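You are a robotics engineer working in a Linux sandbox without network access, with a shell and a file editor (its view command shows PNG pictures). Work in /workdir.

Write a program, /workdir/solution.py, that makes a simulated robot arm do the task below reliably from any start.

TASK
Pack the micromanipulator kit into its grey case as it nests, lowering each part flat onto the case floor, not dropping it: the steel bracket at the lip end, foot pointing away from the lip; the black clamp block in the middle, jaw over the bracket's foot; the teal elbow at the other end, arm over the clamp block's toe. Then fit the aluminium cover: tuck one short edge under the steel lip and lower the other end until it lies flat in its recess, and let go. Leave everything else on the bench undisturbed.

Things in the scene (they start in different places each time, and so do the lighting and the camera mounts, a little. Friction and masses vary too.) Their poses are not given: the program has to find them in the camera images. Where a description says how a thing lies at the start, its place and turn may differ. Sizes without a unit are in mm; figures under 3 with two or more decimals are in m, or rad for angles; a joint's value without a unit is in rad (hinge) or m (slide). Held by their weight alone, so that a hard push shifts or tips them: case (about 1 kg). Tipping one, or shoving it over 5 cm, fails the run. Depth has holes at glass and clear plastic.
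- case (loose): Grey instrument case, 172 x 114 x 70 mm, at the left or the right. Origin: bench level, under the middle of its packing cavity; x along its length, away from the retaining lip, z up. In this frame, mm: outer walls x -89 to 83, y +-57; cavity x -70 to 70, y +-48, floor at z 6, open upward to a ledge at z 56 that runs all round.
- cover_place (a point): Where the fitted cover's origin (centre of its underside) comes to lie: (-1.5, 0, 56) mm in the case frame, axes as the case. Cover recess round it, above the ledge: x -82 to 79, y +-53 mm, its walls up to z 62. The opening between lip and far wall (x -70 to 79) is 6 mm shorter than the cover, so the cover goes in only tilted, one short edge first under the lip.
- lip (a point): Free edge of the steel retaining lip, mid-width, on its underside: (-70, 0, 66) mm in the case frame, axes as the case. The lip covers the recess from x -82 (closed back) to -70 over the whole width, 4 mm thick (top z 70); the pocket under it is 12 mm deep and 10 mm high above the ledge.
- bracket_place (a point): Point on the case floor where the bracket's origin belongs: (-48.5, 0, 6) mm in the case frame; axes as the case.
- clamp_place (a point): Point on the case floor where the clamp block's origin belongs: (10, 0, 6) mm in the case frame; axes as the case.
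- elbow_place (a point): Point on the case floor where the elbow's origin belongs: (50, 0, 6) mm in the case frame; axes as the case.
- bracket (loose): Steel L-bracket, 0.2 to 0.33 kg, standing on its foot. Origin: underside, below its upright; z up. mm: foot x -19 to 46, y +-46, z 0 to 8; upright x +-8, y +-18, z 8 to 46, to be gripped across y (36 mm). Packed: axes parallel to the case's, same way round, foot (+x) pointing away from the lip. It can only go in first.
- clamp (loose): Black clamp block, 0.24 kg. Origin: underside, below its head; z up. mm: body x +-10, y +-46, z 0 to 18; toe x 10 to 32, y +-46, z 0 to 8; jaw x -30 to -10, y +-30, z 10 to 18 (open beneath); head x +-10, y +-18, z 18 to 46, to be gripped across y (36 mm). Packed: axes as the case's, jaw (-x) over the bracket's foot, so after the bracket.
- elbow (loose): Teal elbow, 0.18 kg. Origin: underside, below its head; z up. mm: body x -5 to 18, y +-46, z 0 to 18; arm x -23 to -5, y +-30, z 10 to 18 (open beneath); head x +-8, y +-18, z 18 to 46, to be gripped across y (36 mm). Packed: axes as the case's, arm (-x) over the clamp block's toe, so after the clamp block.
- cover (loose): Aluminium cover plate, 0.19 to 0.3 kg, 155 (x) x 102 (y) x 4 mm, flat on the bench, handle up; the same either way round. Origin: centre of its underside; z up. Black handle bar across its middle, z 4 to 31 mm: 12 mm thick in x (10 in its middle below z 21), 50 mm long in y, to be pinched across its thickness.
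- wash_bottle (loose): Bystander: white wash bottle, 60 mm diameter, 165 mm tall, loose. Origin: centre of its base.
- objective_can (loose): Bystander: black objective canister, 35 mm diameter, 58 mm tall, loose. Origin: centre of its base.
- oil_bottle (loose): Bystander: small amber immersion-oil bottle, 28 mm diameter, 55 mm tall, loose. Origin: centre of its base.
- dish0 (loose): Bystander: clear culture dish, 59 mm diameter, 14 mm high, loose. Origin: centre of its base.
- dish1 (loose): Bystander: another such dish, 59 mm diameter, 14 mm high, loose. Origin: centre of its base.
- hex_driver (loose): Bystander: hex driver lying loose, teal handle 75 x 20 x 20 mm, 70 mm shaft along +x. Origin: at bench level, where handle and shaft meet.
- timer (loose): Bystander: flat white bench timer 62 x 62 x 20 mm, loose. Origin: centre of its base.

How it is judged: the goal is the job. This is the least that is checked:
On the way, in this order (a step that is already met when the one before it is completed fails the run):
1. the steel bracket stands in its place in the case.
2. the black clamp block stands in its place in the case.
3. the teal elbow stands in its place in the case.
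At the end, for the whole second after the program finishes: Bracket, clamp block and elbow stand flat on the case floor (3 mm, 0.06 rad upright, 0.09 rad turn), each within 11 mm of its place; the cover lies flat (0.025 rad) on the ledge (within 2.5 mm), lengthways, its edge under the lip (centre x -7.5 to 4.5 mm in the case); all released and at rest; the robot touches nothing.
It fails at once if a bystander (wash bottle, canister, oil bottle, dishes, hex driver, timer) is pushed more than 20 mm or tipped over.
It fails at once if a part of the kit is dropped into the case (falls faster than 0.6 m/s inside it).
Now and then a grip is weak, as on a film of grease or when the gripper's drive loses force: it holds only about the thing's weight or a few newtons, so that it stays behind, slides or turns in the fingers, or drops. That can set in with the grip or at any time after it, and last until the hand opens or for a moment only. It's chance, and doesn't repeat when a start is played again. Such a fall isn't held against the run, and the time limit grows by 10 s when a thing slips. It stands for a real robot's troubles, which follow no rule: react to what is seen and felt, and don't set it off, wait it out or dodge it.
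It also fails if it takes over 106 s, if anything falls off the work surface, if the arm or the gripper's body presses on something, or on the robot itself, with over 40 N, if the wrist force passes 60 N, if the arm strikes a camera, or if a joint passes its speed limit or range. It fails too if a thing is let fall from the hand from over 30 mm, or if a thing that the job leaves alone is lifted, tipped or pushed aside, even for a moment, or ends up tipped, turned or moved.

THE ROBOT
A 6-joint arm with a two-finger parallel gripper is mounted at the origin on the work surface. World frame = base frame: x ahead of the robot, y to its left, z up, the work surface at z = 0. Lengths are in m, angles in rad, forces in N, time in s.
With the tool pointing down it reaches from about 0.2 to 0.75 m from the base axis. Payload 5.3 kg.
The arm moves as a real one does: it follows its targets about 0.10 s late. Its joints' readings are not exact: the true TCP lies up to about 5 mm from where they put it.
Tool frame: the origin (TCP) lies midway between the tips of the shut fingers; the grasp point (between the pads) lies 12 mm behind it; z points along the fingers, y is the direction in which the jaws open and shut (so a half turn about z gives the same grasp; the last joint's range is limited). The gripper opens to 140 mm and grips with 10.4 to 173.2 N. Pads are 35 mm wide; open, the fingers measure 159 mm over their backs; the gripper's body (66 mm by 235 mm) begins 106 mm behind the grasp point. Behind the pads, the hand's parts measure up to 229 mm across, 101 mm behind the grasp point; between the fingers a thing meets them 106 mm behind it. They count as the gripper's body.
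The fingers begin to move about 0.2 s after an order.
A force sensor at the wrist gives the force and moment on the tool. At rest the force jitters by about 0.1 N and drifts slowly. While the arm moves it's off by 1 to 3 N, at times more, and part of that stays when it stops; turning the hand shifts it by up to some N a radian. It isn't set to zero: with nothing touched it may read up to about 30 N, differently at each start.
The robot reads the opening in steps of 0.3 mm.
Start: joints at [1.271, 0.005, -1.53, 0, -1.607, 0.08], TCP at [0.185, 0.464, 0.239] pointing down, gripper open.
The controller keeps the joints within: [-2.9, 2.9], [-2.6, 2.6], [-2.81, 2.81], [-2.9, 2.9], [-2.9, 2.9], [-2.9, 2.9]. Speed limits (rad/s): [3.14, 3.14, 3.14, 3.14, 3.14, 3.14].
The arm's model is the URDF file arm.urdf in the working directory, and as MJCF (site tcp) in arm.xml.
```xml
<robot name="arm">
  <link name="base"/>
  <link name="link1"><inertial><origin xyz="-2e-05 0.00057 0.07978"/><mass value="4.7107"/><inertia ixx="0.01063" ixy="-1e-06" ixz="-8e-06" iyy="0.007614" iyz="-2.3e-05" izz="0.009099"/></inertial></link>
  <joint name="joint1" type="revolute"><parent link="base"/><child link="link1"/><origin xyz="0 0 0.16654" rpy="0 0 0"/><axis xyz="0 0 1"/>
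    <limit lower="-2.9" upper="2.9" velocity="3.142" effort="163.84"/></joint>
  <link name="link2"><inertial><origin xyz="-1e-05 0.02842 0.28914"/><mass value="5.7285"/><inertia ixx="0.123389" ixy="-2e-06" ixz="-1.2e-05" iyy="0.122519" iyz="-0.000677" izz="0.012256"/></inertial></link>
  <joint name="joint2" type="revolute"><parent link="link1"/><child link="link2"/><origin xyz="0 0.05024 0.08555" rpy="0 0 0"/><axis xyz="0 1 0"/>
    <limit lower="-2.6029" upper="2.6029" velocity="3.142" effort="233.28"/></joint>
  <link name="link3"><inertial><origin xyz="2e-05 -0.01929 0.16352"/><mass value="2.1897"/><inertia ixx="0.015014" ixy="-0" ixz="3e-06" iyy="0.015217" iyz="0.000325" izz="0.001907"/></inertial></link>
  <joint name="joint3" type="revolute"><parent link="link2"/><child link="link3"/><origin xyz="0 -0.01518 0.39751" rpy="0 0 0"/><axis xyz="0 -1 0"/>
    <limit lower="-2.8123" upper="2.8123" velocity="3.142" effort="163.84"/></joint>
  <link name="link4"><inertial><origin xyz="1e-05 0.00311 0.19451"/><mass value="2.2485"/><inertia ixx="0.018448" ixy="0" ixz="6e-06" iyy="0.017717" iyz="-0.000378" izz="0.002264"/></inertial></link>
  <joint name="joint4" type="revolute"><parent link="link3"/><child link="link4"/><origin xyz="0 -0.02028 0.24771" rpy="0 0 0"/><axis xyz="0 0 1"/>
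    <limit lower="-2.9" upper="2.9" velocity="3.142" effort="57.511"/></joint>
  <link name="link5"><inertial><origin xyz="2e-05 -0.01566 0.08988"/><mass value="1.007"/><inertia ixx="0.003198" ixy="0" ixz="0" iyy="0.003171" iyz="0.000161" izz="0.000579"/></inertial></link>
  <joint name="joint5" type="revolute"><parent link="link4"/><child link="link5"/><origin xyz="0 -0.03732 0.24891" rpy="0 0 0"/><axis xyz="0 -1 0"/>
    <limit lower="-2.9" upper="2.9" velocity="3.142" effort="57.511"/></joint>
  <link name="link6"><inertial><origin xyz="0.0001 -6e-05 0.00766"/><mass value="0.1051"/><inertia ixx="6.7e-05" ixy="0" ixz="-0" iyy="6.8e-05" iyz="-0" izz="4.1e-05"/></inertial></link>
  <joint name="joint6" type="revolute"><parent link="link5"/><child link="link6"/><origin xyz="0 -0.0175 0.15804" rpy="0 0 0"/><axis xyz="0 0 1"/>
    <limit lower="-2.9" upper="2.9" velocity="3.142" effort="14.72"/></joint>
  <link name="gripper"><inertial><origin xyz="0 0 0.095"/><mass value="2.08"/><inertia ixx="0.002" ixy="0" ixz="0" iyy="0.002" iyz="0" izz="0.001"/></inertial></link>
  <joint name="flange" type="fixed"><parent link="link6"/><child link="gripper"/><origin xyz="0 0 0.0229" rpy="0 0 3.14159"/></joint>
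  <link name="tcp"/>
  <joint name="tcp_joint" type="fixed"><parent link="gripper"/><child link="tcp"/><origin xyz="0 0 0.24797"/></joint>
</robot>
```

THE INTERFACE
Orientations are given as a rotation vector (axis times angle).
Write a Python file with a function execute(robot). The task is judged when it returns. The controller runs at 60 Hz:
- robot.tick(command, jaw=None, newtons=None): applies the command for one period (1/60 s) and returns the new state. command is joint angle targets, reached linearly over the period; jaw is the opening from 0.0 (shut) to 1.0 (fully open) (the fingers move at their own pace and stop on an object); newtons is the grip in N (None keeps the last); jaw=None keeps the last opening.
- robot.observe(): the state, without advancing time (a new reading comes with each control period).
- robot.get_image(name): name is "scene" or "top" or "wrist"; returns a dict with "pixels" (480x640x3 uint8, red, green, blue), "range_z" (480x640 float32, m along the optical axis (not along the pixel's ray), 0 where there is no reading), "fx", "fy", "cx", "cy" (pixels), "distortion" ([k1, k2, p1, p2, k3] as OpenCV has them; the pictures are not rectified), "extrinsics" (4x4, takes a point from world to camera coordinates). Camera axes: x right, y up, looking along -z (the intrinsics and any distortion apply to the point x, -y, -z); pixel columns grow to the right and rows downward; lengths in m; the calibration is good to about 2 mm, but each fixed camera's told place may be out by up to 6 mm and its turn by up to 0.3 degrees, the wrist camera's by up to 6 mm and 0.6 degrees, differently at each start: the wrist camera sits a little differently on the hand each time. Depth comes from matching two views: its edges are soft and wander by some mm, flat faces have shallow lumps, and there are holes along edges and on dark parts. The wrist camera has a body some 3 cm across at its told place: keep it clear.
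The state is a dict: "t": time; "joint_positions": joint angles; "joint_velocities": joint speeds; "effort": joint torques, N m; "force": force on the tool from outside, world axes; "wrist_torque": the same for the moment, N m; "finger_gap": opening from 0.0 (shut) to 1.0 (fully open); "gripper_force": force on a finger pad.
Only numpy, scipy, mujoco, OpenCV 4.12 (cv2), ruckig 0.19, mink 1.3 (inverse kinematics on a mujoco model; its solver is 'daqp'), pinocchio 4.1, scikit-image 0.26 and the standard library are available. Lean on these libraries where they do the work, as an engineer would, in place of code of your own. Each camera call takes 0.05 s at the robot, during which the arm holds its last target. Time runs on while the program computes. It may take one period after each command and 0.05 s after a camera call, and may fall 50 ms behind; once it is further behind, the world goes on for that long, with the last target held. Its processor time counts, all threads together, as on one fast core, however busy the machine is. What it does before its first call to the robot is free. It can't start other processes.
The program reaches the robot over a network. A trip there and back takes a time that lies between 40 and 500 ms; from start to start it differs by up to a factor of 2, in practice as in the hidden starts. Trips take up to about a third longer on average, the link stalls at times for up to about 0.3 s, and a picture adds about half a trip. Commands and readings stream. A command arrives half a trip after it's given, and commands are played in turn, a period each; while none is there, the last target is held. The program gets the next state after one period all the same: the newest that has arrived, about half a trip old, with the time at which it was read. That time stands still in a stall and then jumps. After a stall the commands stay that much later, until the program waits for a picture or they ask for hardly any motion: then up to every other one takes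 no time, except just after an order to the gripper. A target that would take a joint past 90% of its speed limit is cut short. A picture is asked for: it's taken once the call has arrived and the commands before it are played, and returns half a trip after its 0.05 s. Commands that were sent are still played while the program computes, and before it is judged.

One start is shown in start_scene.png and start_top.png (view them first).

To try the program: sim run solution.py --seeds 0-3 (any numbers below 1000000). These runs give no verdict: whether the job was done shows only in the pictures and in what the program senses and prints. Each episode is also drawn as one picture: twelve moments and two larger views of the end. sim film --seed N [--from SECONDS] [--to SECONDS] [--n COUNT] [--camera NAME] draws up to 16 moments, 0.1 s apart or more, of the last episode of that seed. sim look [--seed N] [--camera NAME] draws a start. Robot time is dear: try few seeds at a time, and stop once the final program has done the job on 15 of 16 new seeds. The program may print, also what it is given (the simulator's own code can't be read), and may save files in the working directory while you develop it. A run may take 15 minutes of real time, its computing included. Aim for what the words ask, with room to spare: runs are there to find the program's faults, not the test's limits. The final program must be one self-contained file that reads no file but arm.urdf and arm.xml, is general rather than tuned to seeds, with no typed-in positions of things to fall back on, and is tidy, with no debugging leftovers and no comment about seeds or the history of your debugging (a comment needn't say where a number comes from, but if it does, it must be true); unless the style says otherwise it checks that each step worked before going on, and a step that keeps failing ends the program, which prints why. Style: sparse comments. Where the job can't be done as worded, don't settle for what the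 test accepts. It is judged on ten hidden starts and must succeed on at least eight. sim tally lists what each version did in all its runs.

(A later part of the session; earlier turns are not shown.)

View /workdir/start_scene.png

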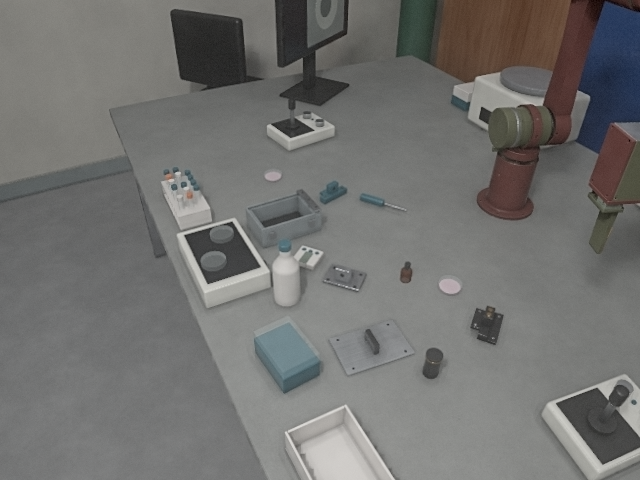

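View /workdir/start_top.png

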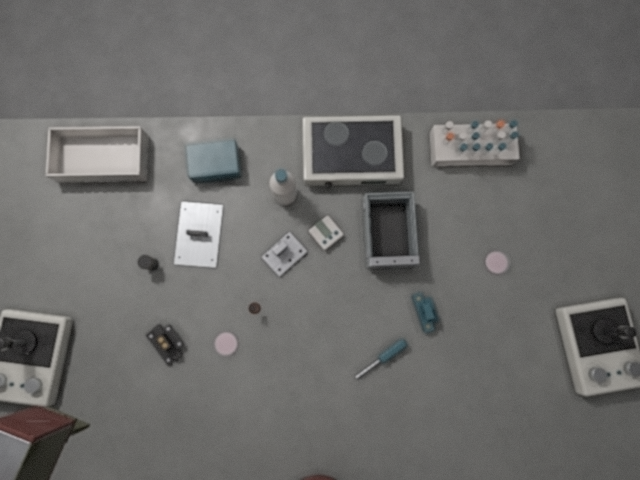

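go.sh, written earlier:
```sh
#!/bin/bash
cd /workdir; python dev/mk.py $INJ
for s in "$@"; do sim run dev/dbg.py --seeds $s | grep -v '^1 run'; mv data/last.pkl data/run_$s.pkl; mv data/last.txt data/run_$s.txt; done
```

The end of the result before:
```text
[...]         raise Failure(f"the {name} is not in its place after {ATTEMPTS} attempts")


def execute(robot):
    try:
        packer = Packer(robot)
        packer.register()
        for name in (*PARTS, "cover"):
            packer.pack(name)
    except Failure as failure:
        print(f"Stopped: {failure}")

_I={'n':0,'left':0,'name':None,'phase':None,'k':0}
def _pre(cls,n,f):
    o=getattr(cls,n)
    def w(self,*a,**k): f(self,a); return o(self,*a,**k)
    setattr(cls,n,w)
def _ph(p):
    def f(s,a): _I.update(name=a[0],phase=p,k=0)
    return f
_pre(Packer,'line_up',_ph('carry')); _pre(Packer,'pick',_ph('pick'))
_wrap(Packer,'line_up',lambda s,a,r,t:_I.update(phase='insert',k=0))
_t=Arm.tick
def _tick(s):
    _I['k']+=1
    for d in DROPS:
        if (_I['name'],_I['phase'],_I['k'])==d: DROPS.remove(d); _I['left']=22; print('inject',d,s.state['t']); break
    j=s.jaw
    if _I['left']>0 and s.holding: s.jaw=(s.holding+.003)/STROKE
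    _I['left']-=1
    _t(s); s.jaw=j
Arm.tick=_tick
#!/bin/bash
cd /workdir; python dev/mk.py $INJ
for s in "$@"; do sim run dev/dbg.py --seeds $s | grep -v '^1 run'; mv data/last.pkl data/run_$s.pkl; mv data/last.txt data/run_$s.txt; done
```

```bash
cd /workdir && cat > dev/fz.py <<'E'
import ruckig,numpy as np
def ok(cruise,ramp):
    p,t=ruckig.InputParameter(1),ruckig.Trajectory(1)
    p.current_position,p.target_position=[0.],[1.]
    p.max_velocity=[1/cruise];p.max_acceleration=[1/cruise/ramp];p.max_jerk=[1/cruise/ramp/0.1]
    try: r=ruckig.Ruckig(1).calculate(p,t)
    except Exception as e: return False
    return int(r)>=0 and abs(t.at_time(t.duration)[0][0]-1)<1e-6 and cruise<t.duration<cruise+0.45
print('old input', ok(1/7.499999999999992,.15))
print('rounded to 10 ms, all values to 120 s, bad:',[(k,r) for k in range(2,12000) for r in(.15,.3) for c in (round(k/100+1e-4,2),round(np.float64(k/100+1e-4),2)) if not ok(c,r)])
E
python dev/fz.py
PYTHONPATH=dev python - <<'E'
from ed import Ed
with Ed() as rep:
    rep("""            cruise = max(length / speed, turn / min(1.9, 12 * speed), 0.02)
""","""            # Rounded, as ruckig can fail on limits within a hair of where its profile changes form.
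            cruise = round(max(length / speed, turn / min(1.9, 12 * speed), 0.02), 2)
""")
E
grep -n -B1 -A1 "cruise = " solution.py
```

```text
491-            # Rounded, as ruckig can fail on limits within a hair of where its profile changes form.
492:            cruise = round(max(length / speed, turn / min(1.9, 12 * speed), 0.02), 2)
493-            ramp = 0.3 if speed > 0.1 else 0.15
Traceback (most recent call last):
  File "/workdir/dev/fz.py", line 1, in <module>
    import ruckig,numpy as np
ImportError: libstdc++.so.6: cannot open shared object file: No such file or directory
```

```bash
cd /workdir && sed -i '1s/.*/import cv2,mujoco,ruckig,numpy as np/' dev/fz.py && python dev/fz.py
```

```text
old input False
rounded to 10 ms, all values to 120 s, bad: []
```

```bash
cd /workdir && (cat dev/inj_base.py; echo "DROPS=[('cover','carry',70)]") > dev/inj.py; INJ=dev/inj.py dev/go.sh 113
```

```text
seed 113: ran (89.88 s, 1.77 s of it while the program computed)
  peaks (forces smoothed over 0.04 s; joint_speed as a share of its limit): {'wrist_N': 9.86, 'joint_speed': 0.62}
  printed:
      19.3 s  bracket: in place at (-48.4, 0.2, 5.7) mm in the case, turn -0.001, tilt 0.002
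      35.4 s  clamp: in place at (10.8, 0.3, 5.7) mm in the case, turn 0.005, tilt 0.002
      51.8 s  elbow: in place at (50.4, 0.5, 6.0) mm in the case, turn 0.003, tilt 0.003
    inject ('cover', 'carry', 70) 59.6333
      64.6 s  cover: it slipped out of the fingers
      85.7 s  cover: in place at (-1.1, -0.3, 56.1) mm in the case, turn 0.006, tilt 0.001
seed 113 drawn, picture: /workdir/pics/film_58_113.png
```

View /workdir/pics/film_58_113.png

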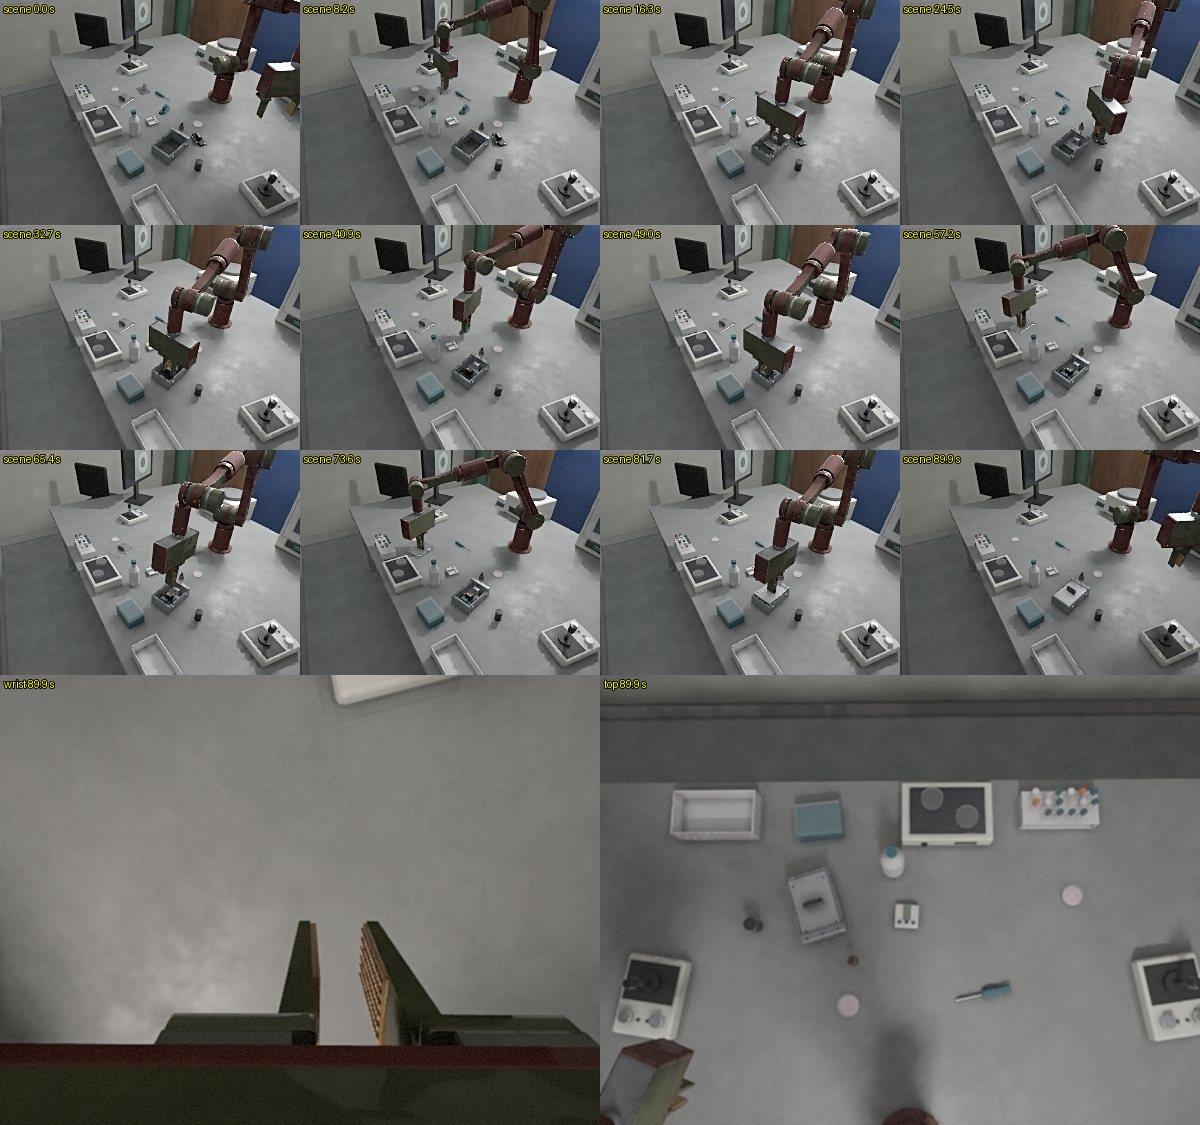

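```bash
cd /workdir && sim run solution.py --seeds 116-119
```

```text
seed 116: ran (69.59 s, 1.02 s of it while the program computed)
  peaks (forces smoothed over 0.04 s; joint_speed as a share of its limit): {'wrist_N': 8.95, 'joint_speed': 0.63}
  printed:
      18.0 s  bracket: in place at (-47.9, 0.0, 5.8) mm in the case, turn 0.006, tilt 0.002
      32.6 s  clamp: in place at (10.5, 0.0, 5.8) mm in the case, turn 0.003, tilt 0.003
      48.0 s  elbow: in place at (50.5, -0.8, 6.0) mm in the case, turn 0.000, tilt 0.007
      54.1 s  cover: it moved in the fingers
      68.0 s  cover: in place at (-1.1, -0.4, 56.2) mm in the case, turn 0.008, tilt 0.001
seed 117: ran (69.85 s, 0.99 s of it while the program computed)
  peaks (forces smoothed over 0.04 s; joint_speed as a share of its limit): {'wrist_N': 8.79, 'joint_speed': 0.54}
  printed:
      17.4 s  bracket: in place at (-48.6, 0.3, 5.7) mm in the case, turn 0.014, tilt 0.002
      33.4 s  clamp: in place at (10.4, 0.0, 5.8) mm in the case, turn 0.011, tilt 0.003
      48.6 s  elbow: in place at (50.0, -0.0, 6.0) mm in the case, turn 0.002, tilt 0.004
      68.2 s  cover: in place at (-1.2, 0.7, 56.2) mm in the case, turn 0.005, tilt 0.000
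seed 118: ran (74.17 s, 0.94 s of it while the program computed)
  peaks (forces smoothed over 0.04 s; joint_speed as a share of its limit): {'wrist_N': 8.49, 'joint_speed': 0.6}
  printed:
      10.3 s  bracket: it moved in the fingers
      24.2 s  bracket: in place at (-48.4, 0.3, 5.7) mm in the case, turn -0.003, tilt 0.001
      39.1 s  clamp: in place at (10.2, 0.1, 5.8) mm in the case, turn 0.004, tilt 0.003
      54.4 s  elbow: in place at (50.2, 0.1, 6.0) mm in the case, turn 0.002, tilt 0.009
      72.6 s  cover: in place at (-1.2, 0.8, 56.1) mm in the case, turn 0.007, tilt 0.001
seed 119: ran (64.98 s, 0.89 s of it while the program computed)
  peaks (forces smoothed over 0.04 s; joint_speed as a share of its limit): {'wrist_N': 6.53, 'joint_speed': 0.62}
  printed:
      16.6 s  bracket: in place at (-49.0, 0.6, 5.8) mm in the case, turn 0.016, tilt 0.008
      30.0 s  clamp: in place at (10.4, 0.9, 5.9) mm in the case, turn 0.002, tilt 0.008
      45.6 s  elbow: in place at (50.5, 0.9, 6.1) mm in the case, turn -0.004, tilt 0.013
      63.4 s  cover: in place at (-1.0, 0.3, 56.3) mm in the case, turn 0.014, tilt 0.001
seed 116 drawn, picture: /workdir/pics/film_62_116.png
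seed 117 drawn, picture: /workdir/pics/film_62_117.png
seed 118 drawn, picture: /workdir/pics/film_62_118.png
seed 119 drawn, picture: /workdir/pics/film_62_119.png
4 run
```

```bash
cd /workdir && sim run solution.py --seeds 120-123
```

```text
seed 120: ran (66.48 s, 1.01 s of it while the program computed)
  peaks (forces smoothed over 0.04 s; joint_speed as a share of its limit): {'wrist_N': 8.8, 'joint_speed': 0.61}
  printed:
      17.4 s  bracket: in place at (-48.6, 0.0, 5.7) mm in the case, turn -0.005, tilt 0.001
      33.3 s  clamp: in place at (10.5, -0.2, 5.9) mm in the case, turn -0.001, tilt 0.012
      49.1 s  elbow: in place at (50.8, 0.0, 5.9) mm in the case, turn -0.003, tilt 0.010
      64.9 s  cover: in place at (-1.3, 1.1, 56.2) mm in the case, turn 0.002, tilt 0.001
seed 121: ran (78.32 s, 2.2 s of it while the program computed)
  peaks (forces smoothed over 0.04 s; joint_speed as a share of its limit): {'wrist_N': 7.03, 'joint_speed': 0.61}
  printed:
       9.6 s  bracket: it moved in the fingers
      24.9 s  bracket: in place at (-48.6, 0.4, 5.7) mm in the case, turn -0.003, tilt 0.002
      39.8 s  clamp: in place at (9.6, 0.6, 5.9) mm in the case, turn 0.000, tilt 0.007
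      46.6 s  elbow: it moved in the fingers
      60.8 s  elbow: in place at (50.1, 0.5, 6.0) mm in the case, turn -0.001, tilt 0.004
      76.7 s  cover: in place at (-1.2, 1.7, 56.1) mm in the case, turn 0.006, tilt 0.001
seed 122: ran (68.64 s, 0.89 s of it while the program computed)
  peaks (forces smoothed over 0.04 s; joint_speed as a share of its limit): {'wrist_N': 6.78, 'joint_speed': 0.64}
  printed:
      16.7 s  bracket: in place at (-48.3, 0.1, 5.7) mm in the case, turn 0.007, tilt 0.001
      31.7 s  clamp: in place at (10.5, 0.5, 5.8) mm in the case, turn 0.003, tilt 0.009
      48.8 s  elbow: in place at (50.3, 0.0, 6.0) mm in the case, turn -0.001, tilt 0.003
      67.0 s  cover: in place at (-1.1, 0.3, 56.1) mm in the case, turn -0.003, tilt 0.001
seed 123: ran (64.84 s, 1.12 s of it while the program computed)
  peaks (forces smoothed over 0.04 s; joint_speed as a share of its limit): {'wrist_N': 9.81, 'joint_speed': 0.6}
  printed:
      17.4 s  bracket: in place at (-48.4, 0.4, 5.7) mm in the case, turn -0.002, tilt 0.001
      31.8 s  clamp: in place at (10.3, -0.6, 6.0) mm in the case, turn 0.002, tilt 0.004
      46.5 s  elbow: in place at (50.7, 0.3, 6.0) mm in the case, turn 0.007, tilt 0.014
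      63.3 s  cover: in place at (-1.2, 0.4, 56.2) mm in the case, turn -0.007, tilt 0.001
seed 120 drawn, picture: /workdir/pics/film_66_120.png
seed 121 drawn, picture: /workdir/pics/film_66_121.png
seed 122 drawn, picture: /workdir/pics/film_66_122.png
seed 123 drawn, picture: /workdir/pics/film_66_123.png
4 run
```

```bash
cd /workdir && sim run solution.py --seeds 124-127
```

```text
seed 124: ran (74.99 s, 1.27 s of it while the program computed)
  peaks (forces smoothed over 0.04 s; joint_speed as a share of its limit): {'wrist_N': 7.26, 'joint_speed': 0.6}
  printed:
      18.5 s  bracket: in place at (-48.2, -0.2, 5.7) mm in the case, turn 0.009, tilt 0.001
      24.3 s  clamp: it moved in the fingers
      38.1 s  clamp: in place at (10.8, -0.6, 5.8) mm in the case, turn 0.003, tilt 0.007
      54.0 s  elbow: in place at (51.0, 0.2, 5.9) mm in the case, turn 0.001, tilt 0.005
      73.4 s  cover: in place at (-1.4, -0.4, 56.0) mm in the case, turn 0.003, tilt 0.001
seed 125: ran (65.23 s, 0.96 s of it while the program computed)
  peaks (forces smoothed over 0.04 s; joint_speed as a share of its limit): {'wrist_N': 6.61, 'joint_speed': 0.54}
  printed:
      17.8 s  bracket: in place at (-48.6, 0.7, 5.7) mm in the case, turn 0.011, tilt 0.001
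      32.5 s  clamp: in place at (10.6, 0.1, 5.8) mm in the case, turn 0.004, tilt 0.000
      47.9 s  elbow: in place at (50.4, 0.6, 6.0) mm in the case, turn -0.002, tilt 0.009
      63.6 s  cover: in place at (-0.7, 0.6, 56.1) mm in the case, turn 0.001, tilt 0.001
seed 126: ran (67.73 s, 0.99 s of it while the program computed)
  peaks (forces smoothed over 0.04 s; joint_speed as a share of its limit): {'wrist_N': 6.89, 'joint_speed': 0.61}
  printed:
      17.4 s  bracket: in place at (-47.8, 0.3, 5.7) mm in the case, turn -0.008, tilt 0.001
      34.9 s  clamp: in place at (10.8, -0.0, 5.8) mm in the case, turn 0.000, tilt 0.001
      48.5 s  elbow: in place at (51.0, -0.0, 5.9) mm in the case, turn 0.004, tilt 0.009
      66.1 s  cover: in place at (-1.3, -0.1, 56.0) mm in the case, turn 0.004, tilt 0.001
seed 127: ran (74.44 s, 1.01 s of it while the program computed)
  peaks (forces smoothed over 0.04 s; joint_speed as a share of its limit): {'wrist_N': 8.16, 'joint_speed': 0.61}
  printed:
      20.6 s  bracket: in place at (-49.0, -0.5, 5.8) mm in the case, turn 0.009, tilt 0.004
      37.9 s  clamp: in place at (9.8, -0.1, 5.8) mm in the case, turn 0.002, tilt 0.001
      54.6 s  elbow: in place at (50.0, 0.5, 5.9) mm in the case, turn 0.003, tilt 0.009
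      72.8 s  cover: in place at (-1.3, -0.5, 56.2) mm in the case, turn 0.005, tilt 0.001
seed 124 drawn, picture: /workdir/pics/film_70_124.png
seed 125 drawn, picture: /workdir/pics/film_70_125.png
seed 126 drawn, picture: /workdir/pics/film_70_126.png
seed 127 drawn, picture: /workdir/pics/film_70_127.png
4 run
```

```bash
cd /workdir && sim run solution.py --seeds 128-131
```

```text
seed 128: ran (69.27 s, 0.9 s of it while the program computed)
  peaks (forces smoothed over 0.04 s; joint_speed as a share of its limit): {'wrist_N': 9.84, 'joint_speed': 0.52}
  printed:
      19.9 s  bracket: in place at (-48.3, -0.3, 5.8) mm in the case, turn 0.003, tilt 0.000
      35.1 s  clamp: in place at (10.4, -0.3, 5.9) mm in the case, turn -0.003, tilt 0.002
      49.2 s  elbow: in place at (50.5, 0.1, 6.2) mm in the case, turn 0.003, tilt 0.011
      67.7 s  cover: in place at (-1.5, 0.5, 56.3) mm in the case, turn -0.007, tilt 0.001
seed 129: ran (63.76 s, 0.97 s of it while the program computed)
  peaks (forces smoothed over 0.04 s; joint_speed as a share of its limit): {'wrist_N': 4.45, 'joint_speed': 0.61}
  printed:
      18.2 s  bracket: in place at (-48.6, 0.0, 5.7) mm in the case, turn -0.006, tilt 0.000
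      33.2 s  clamp: in place at (10.3, 0.1, 5.9) mm in the case, turn -0.001, tilt 0.002
      46.9 s  elbow: in place at (49.5, 0.3, 6.0) mm in the case, turn 0.004, tilt 0.003
      62.2 s  cover: in place at (-1.1, 1.1, 56.1) mm in the case, turn 0.001, tilt 0.001
seed 130: ran (65.68 s, 1.02 s of it while the program computed)
  peaks (forces smoothed over 0.04 s; joint_speed as a share of its limit): {'wrist_N': 9.14, 'joint_speed': 0.61}
  printed:
      18.1 s  bracket: in place at (-48.3, 0.2, 5.7) mm in the case, turn 0.004, tilt 0.000
      32.7 s  clamp: in place at (10.4, -0.1, 5.9) mm in the case, turn -0.003, tilt 0.004
      46.4 s  elbow: in place at (50.6, -0.2, 6.0) mm in the case, turn -0.004, tilt 0.009
      64.1 s  cover: in place at (-0.9, -1.2, 56.2) mm in the case, turn 0.023, tilt 0.000
seed 131: ran (70.34 s, 0.97 s of it while the program computed)
  peaks (forces smoothed over 0.04 s; joint_speed as a share of its limit): {'wrist_N': 9.31, 'joint_speed': 0.61}
  printed:
      16.1 s  bracket: in place at (-48.1, 0.3, 5.6) mm in the case, turn 0.009, tilt 0.001
      33.7 s  clamp: in place at (10.9, 0.4, 5.8) mm in the case, turn -0.002, tilt 0.004
      49.0 s  elbow: in place at (50.0, 0.4, 5.9) mm in the case, turn 0.007, tilt 0.008
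      68.8 s  cover: in place at (-1.4, 1.1, 56.0) mm in the case, turn 0.000, tilt 0.000
seed 128 drawn, picture: /workdir/pics/film_74_128.png
seed 129 drawn, picture: /workdir/pics/film_74_129.png
seed 130 drawn, picture: /workdir/pics/film_74_130.png
seed 131 drawn, picture: /workdir/pics/film_74_131.png
4 run
```

```bash
cd /workdir && python - <<'E'
import cv2,glob,numpy as np
fs=[glob.glob(f'pics/film_*_{s}.png')[-1] for s in range(116,132)]
w=[];t=[]
for s,f in zip(range(116,132),fs):
    im=cv2.imread(f)
    a=cv2.resize(im[675:,:600],(400,300),interpolation=cv2.INTER_AREA)
    b=np.hstack([im[:225,:300],im[450:675,900:]])
    for x in(a,b): cv2.putText(x,str(s),(5,40),0,.7,(0,0,255),2)
    w.append(a);t.append(b)
cv2.imwrite('m.png',np.vstack([np.hstack(w[i:i+4]) for i in range(0,16,4)]))
t+= [np.zeros_like(t[0])]*2
cv2.imwrite('m2.png',np.vstack([np.hstack(t[i:i+3]) for i in range(0,18,3)]))
E
sim tally solution.py | tail -30; grep -n "seed\|debug\|open(\"" solution.py
```

View /workdir/m.png

View /workdir/m2.png

```text
versions 1-11: 32 runs
version 12, dev/dbg.py: 1 runs, on seeds 16; peak wrist force 23 N, highest fall 59 mm
version 13, dev/dbg.py: 1 runs, on seeds 4; peak wrist force 46 N, highest fall 11 mm
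version 14, dev/dbg.py: 1 runs, on seeds 17; peak wrist force 31 N, highest fall 16 mm
version 15, dev/dbg.py: 1 runs, on seeds 18; peak wrist force 51 N, highest fall 30 mm
version 16, dev/dbg.py: 1 runs, on seeds 2; peak wrist force 8 N, highest fall 0 mm
version 17, dev/dbg.py: 1 runs, on seeds 8; peak wrist force 10 N, highest fall 0 mm
version 18, dev/dbg.py: 1 runs, on seeds 8; peak wrist force 9 N, highest fall 0 mm
version 19, dev/dbg.py: 1 runs, on seeds 10; peak wrist force 6 N, highest fall 0 mm
version 20, dev/dbg.py: 1 runs, on seeds 7; peak wrist force 8 N, highest fall 0 mm
version 21, solution.py: 16 runs, on seeds 100-115; peak wrist force 18 N, highest fall 0 mm
version 22, dev/dbg.py: 1 runs, on seeds 113; peak wrist force 10 N, highest fall 132 mm
version 23, solution.py as it stands: 16 runs, on seeds 116-131; peak wrist force 10 N, highest fall 0 mm
```

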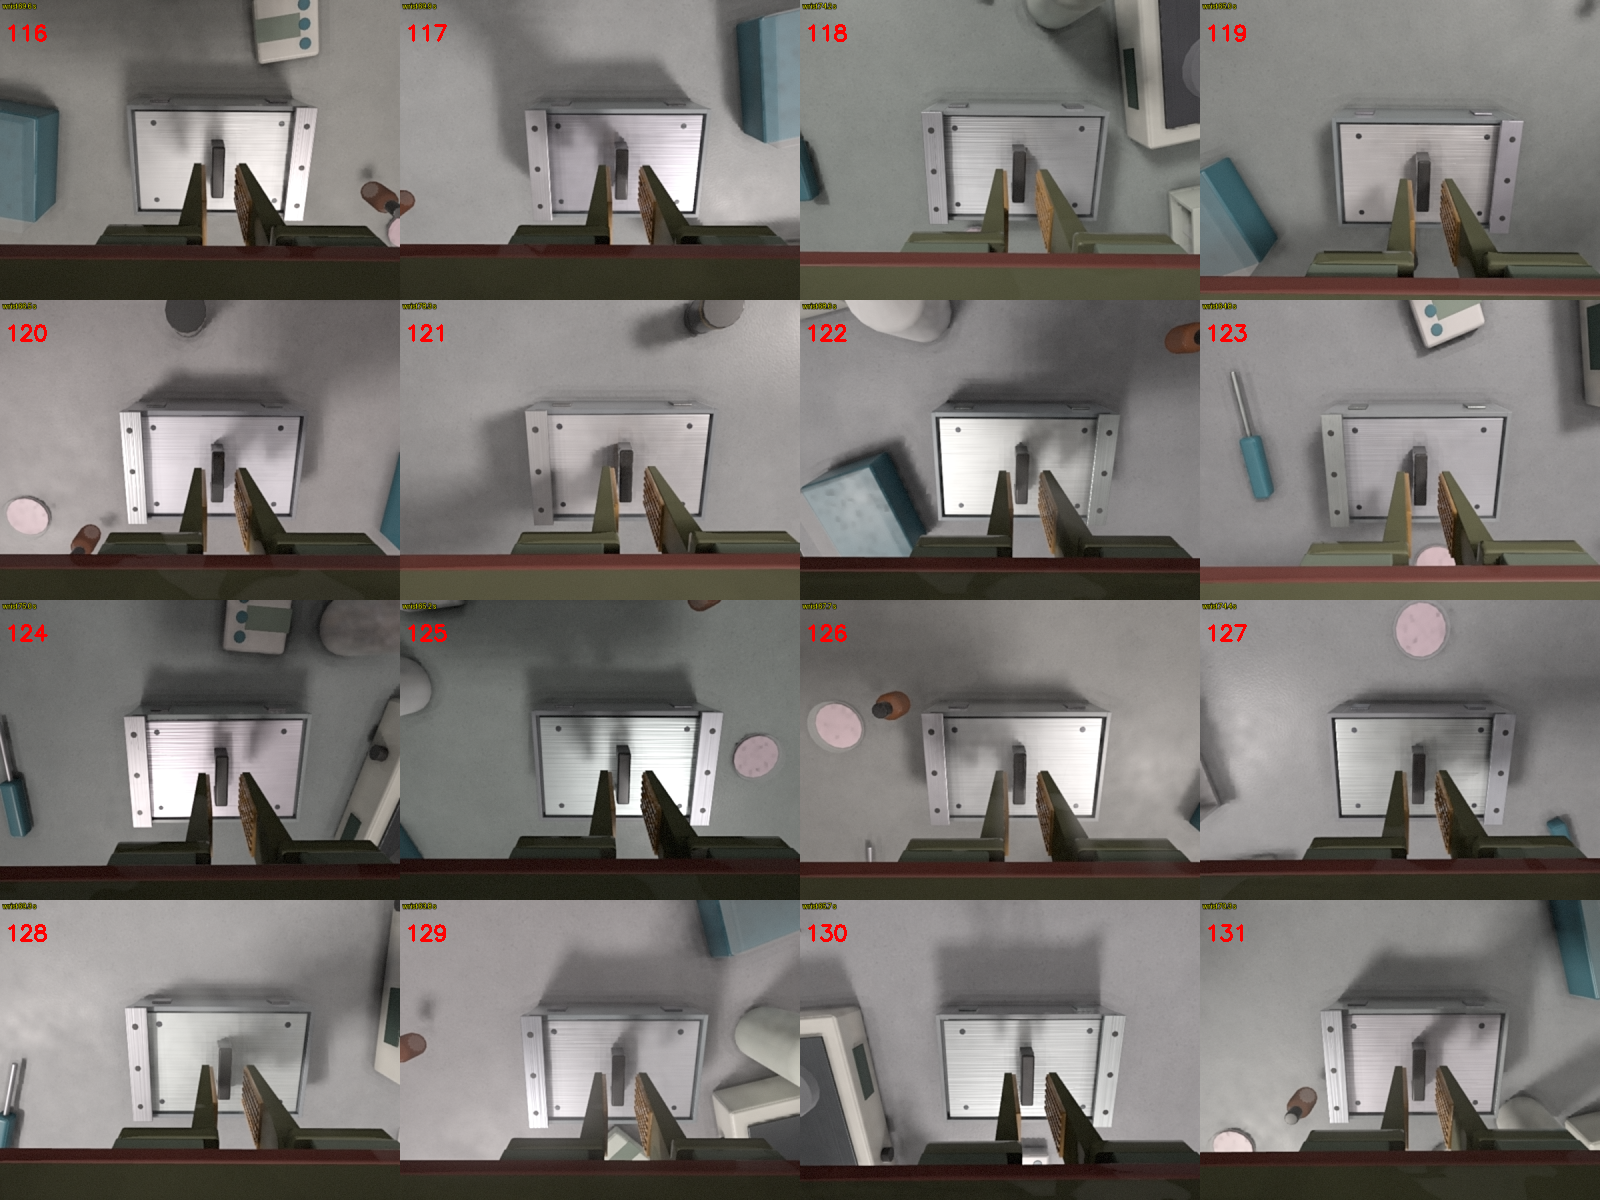

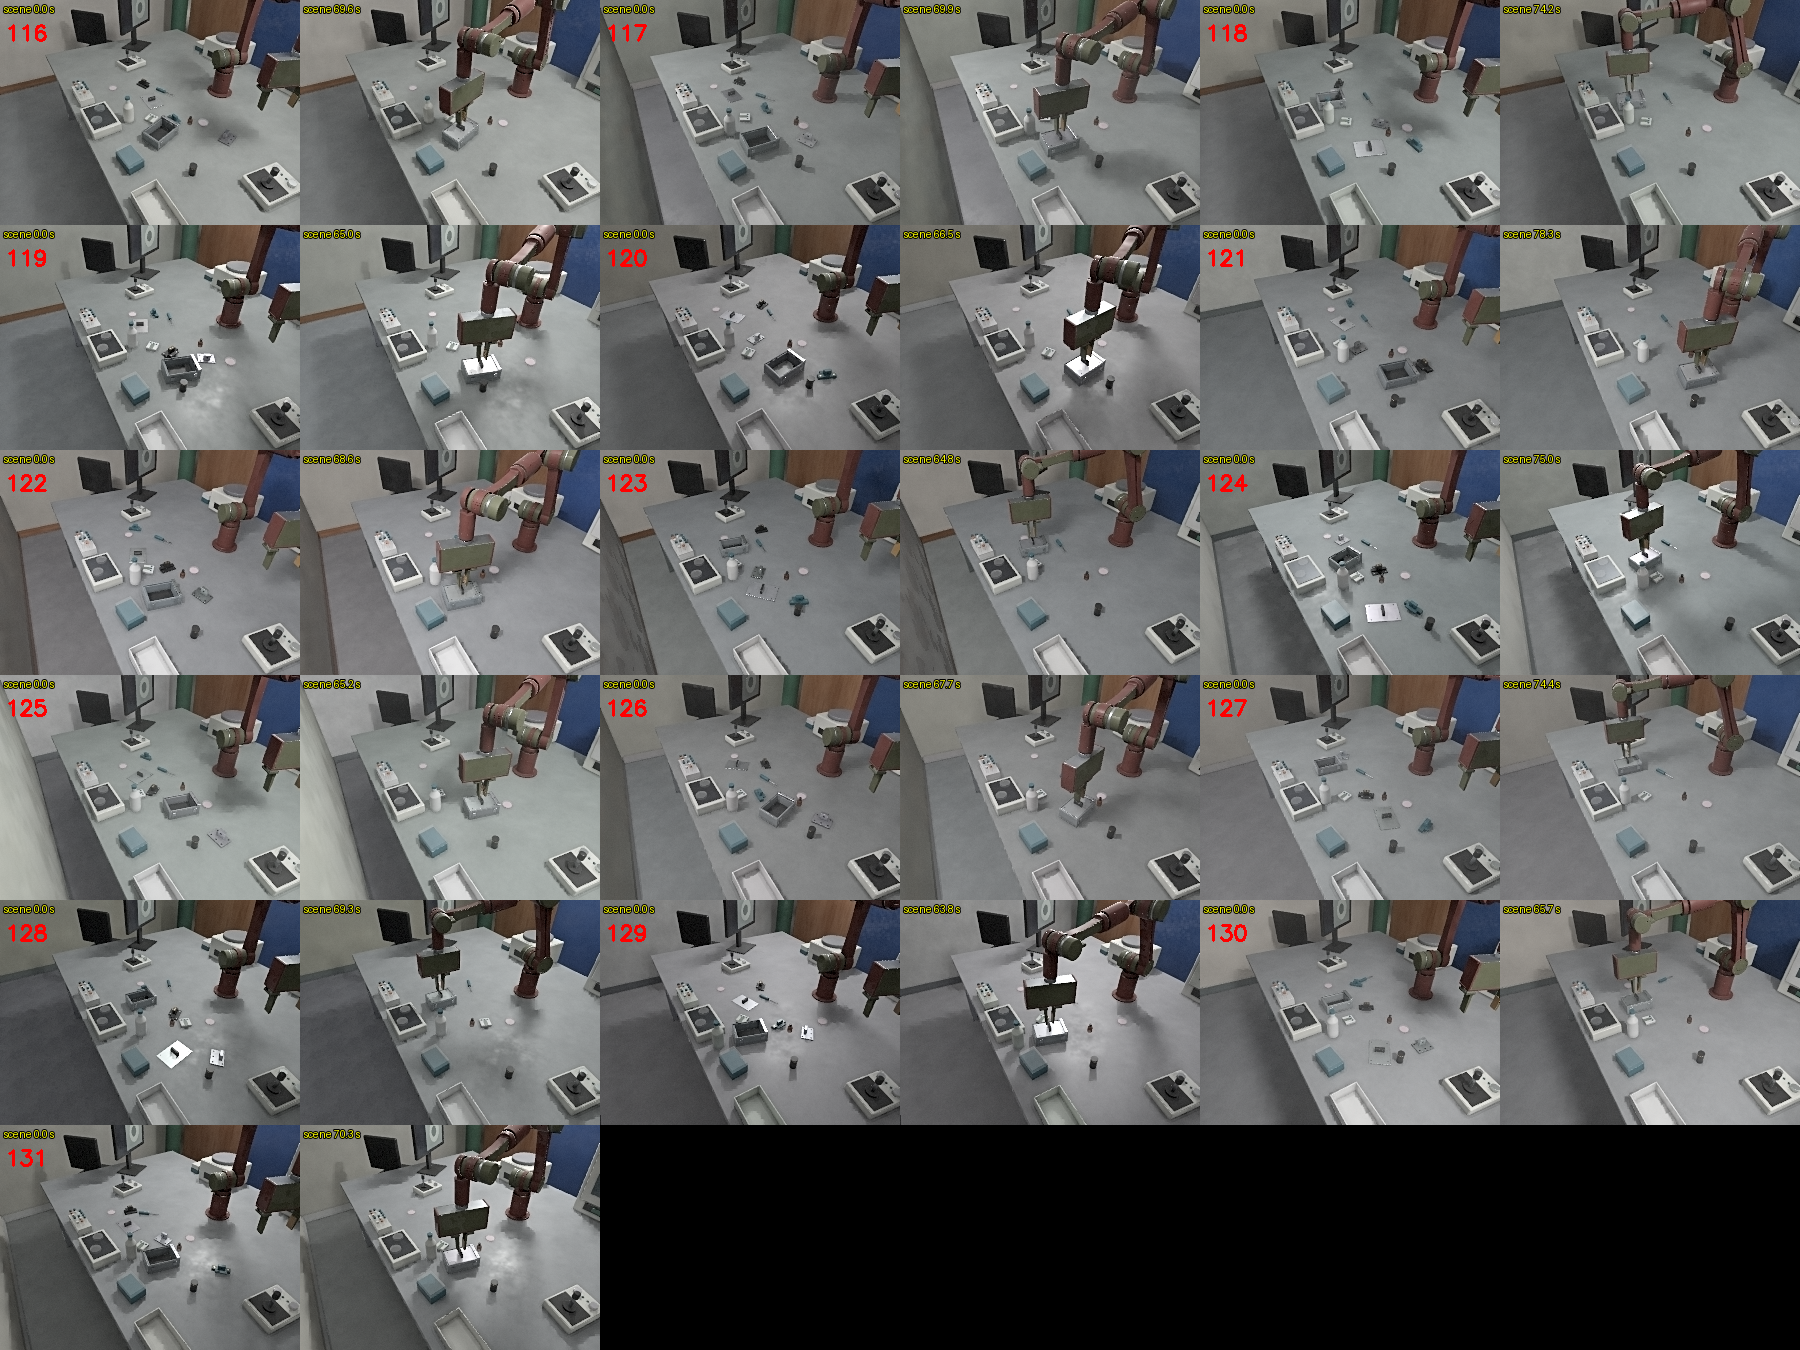

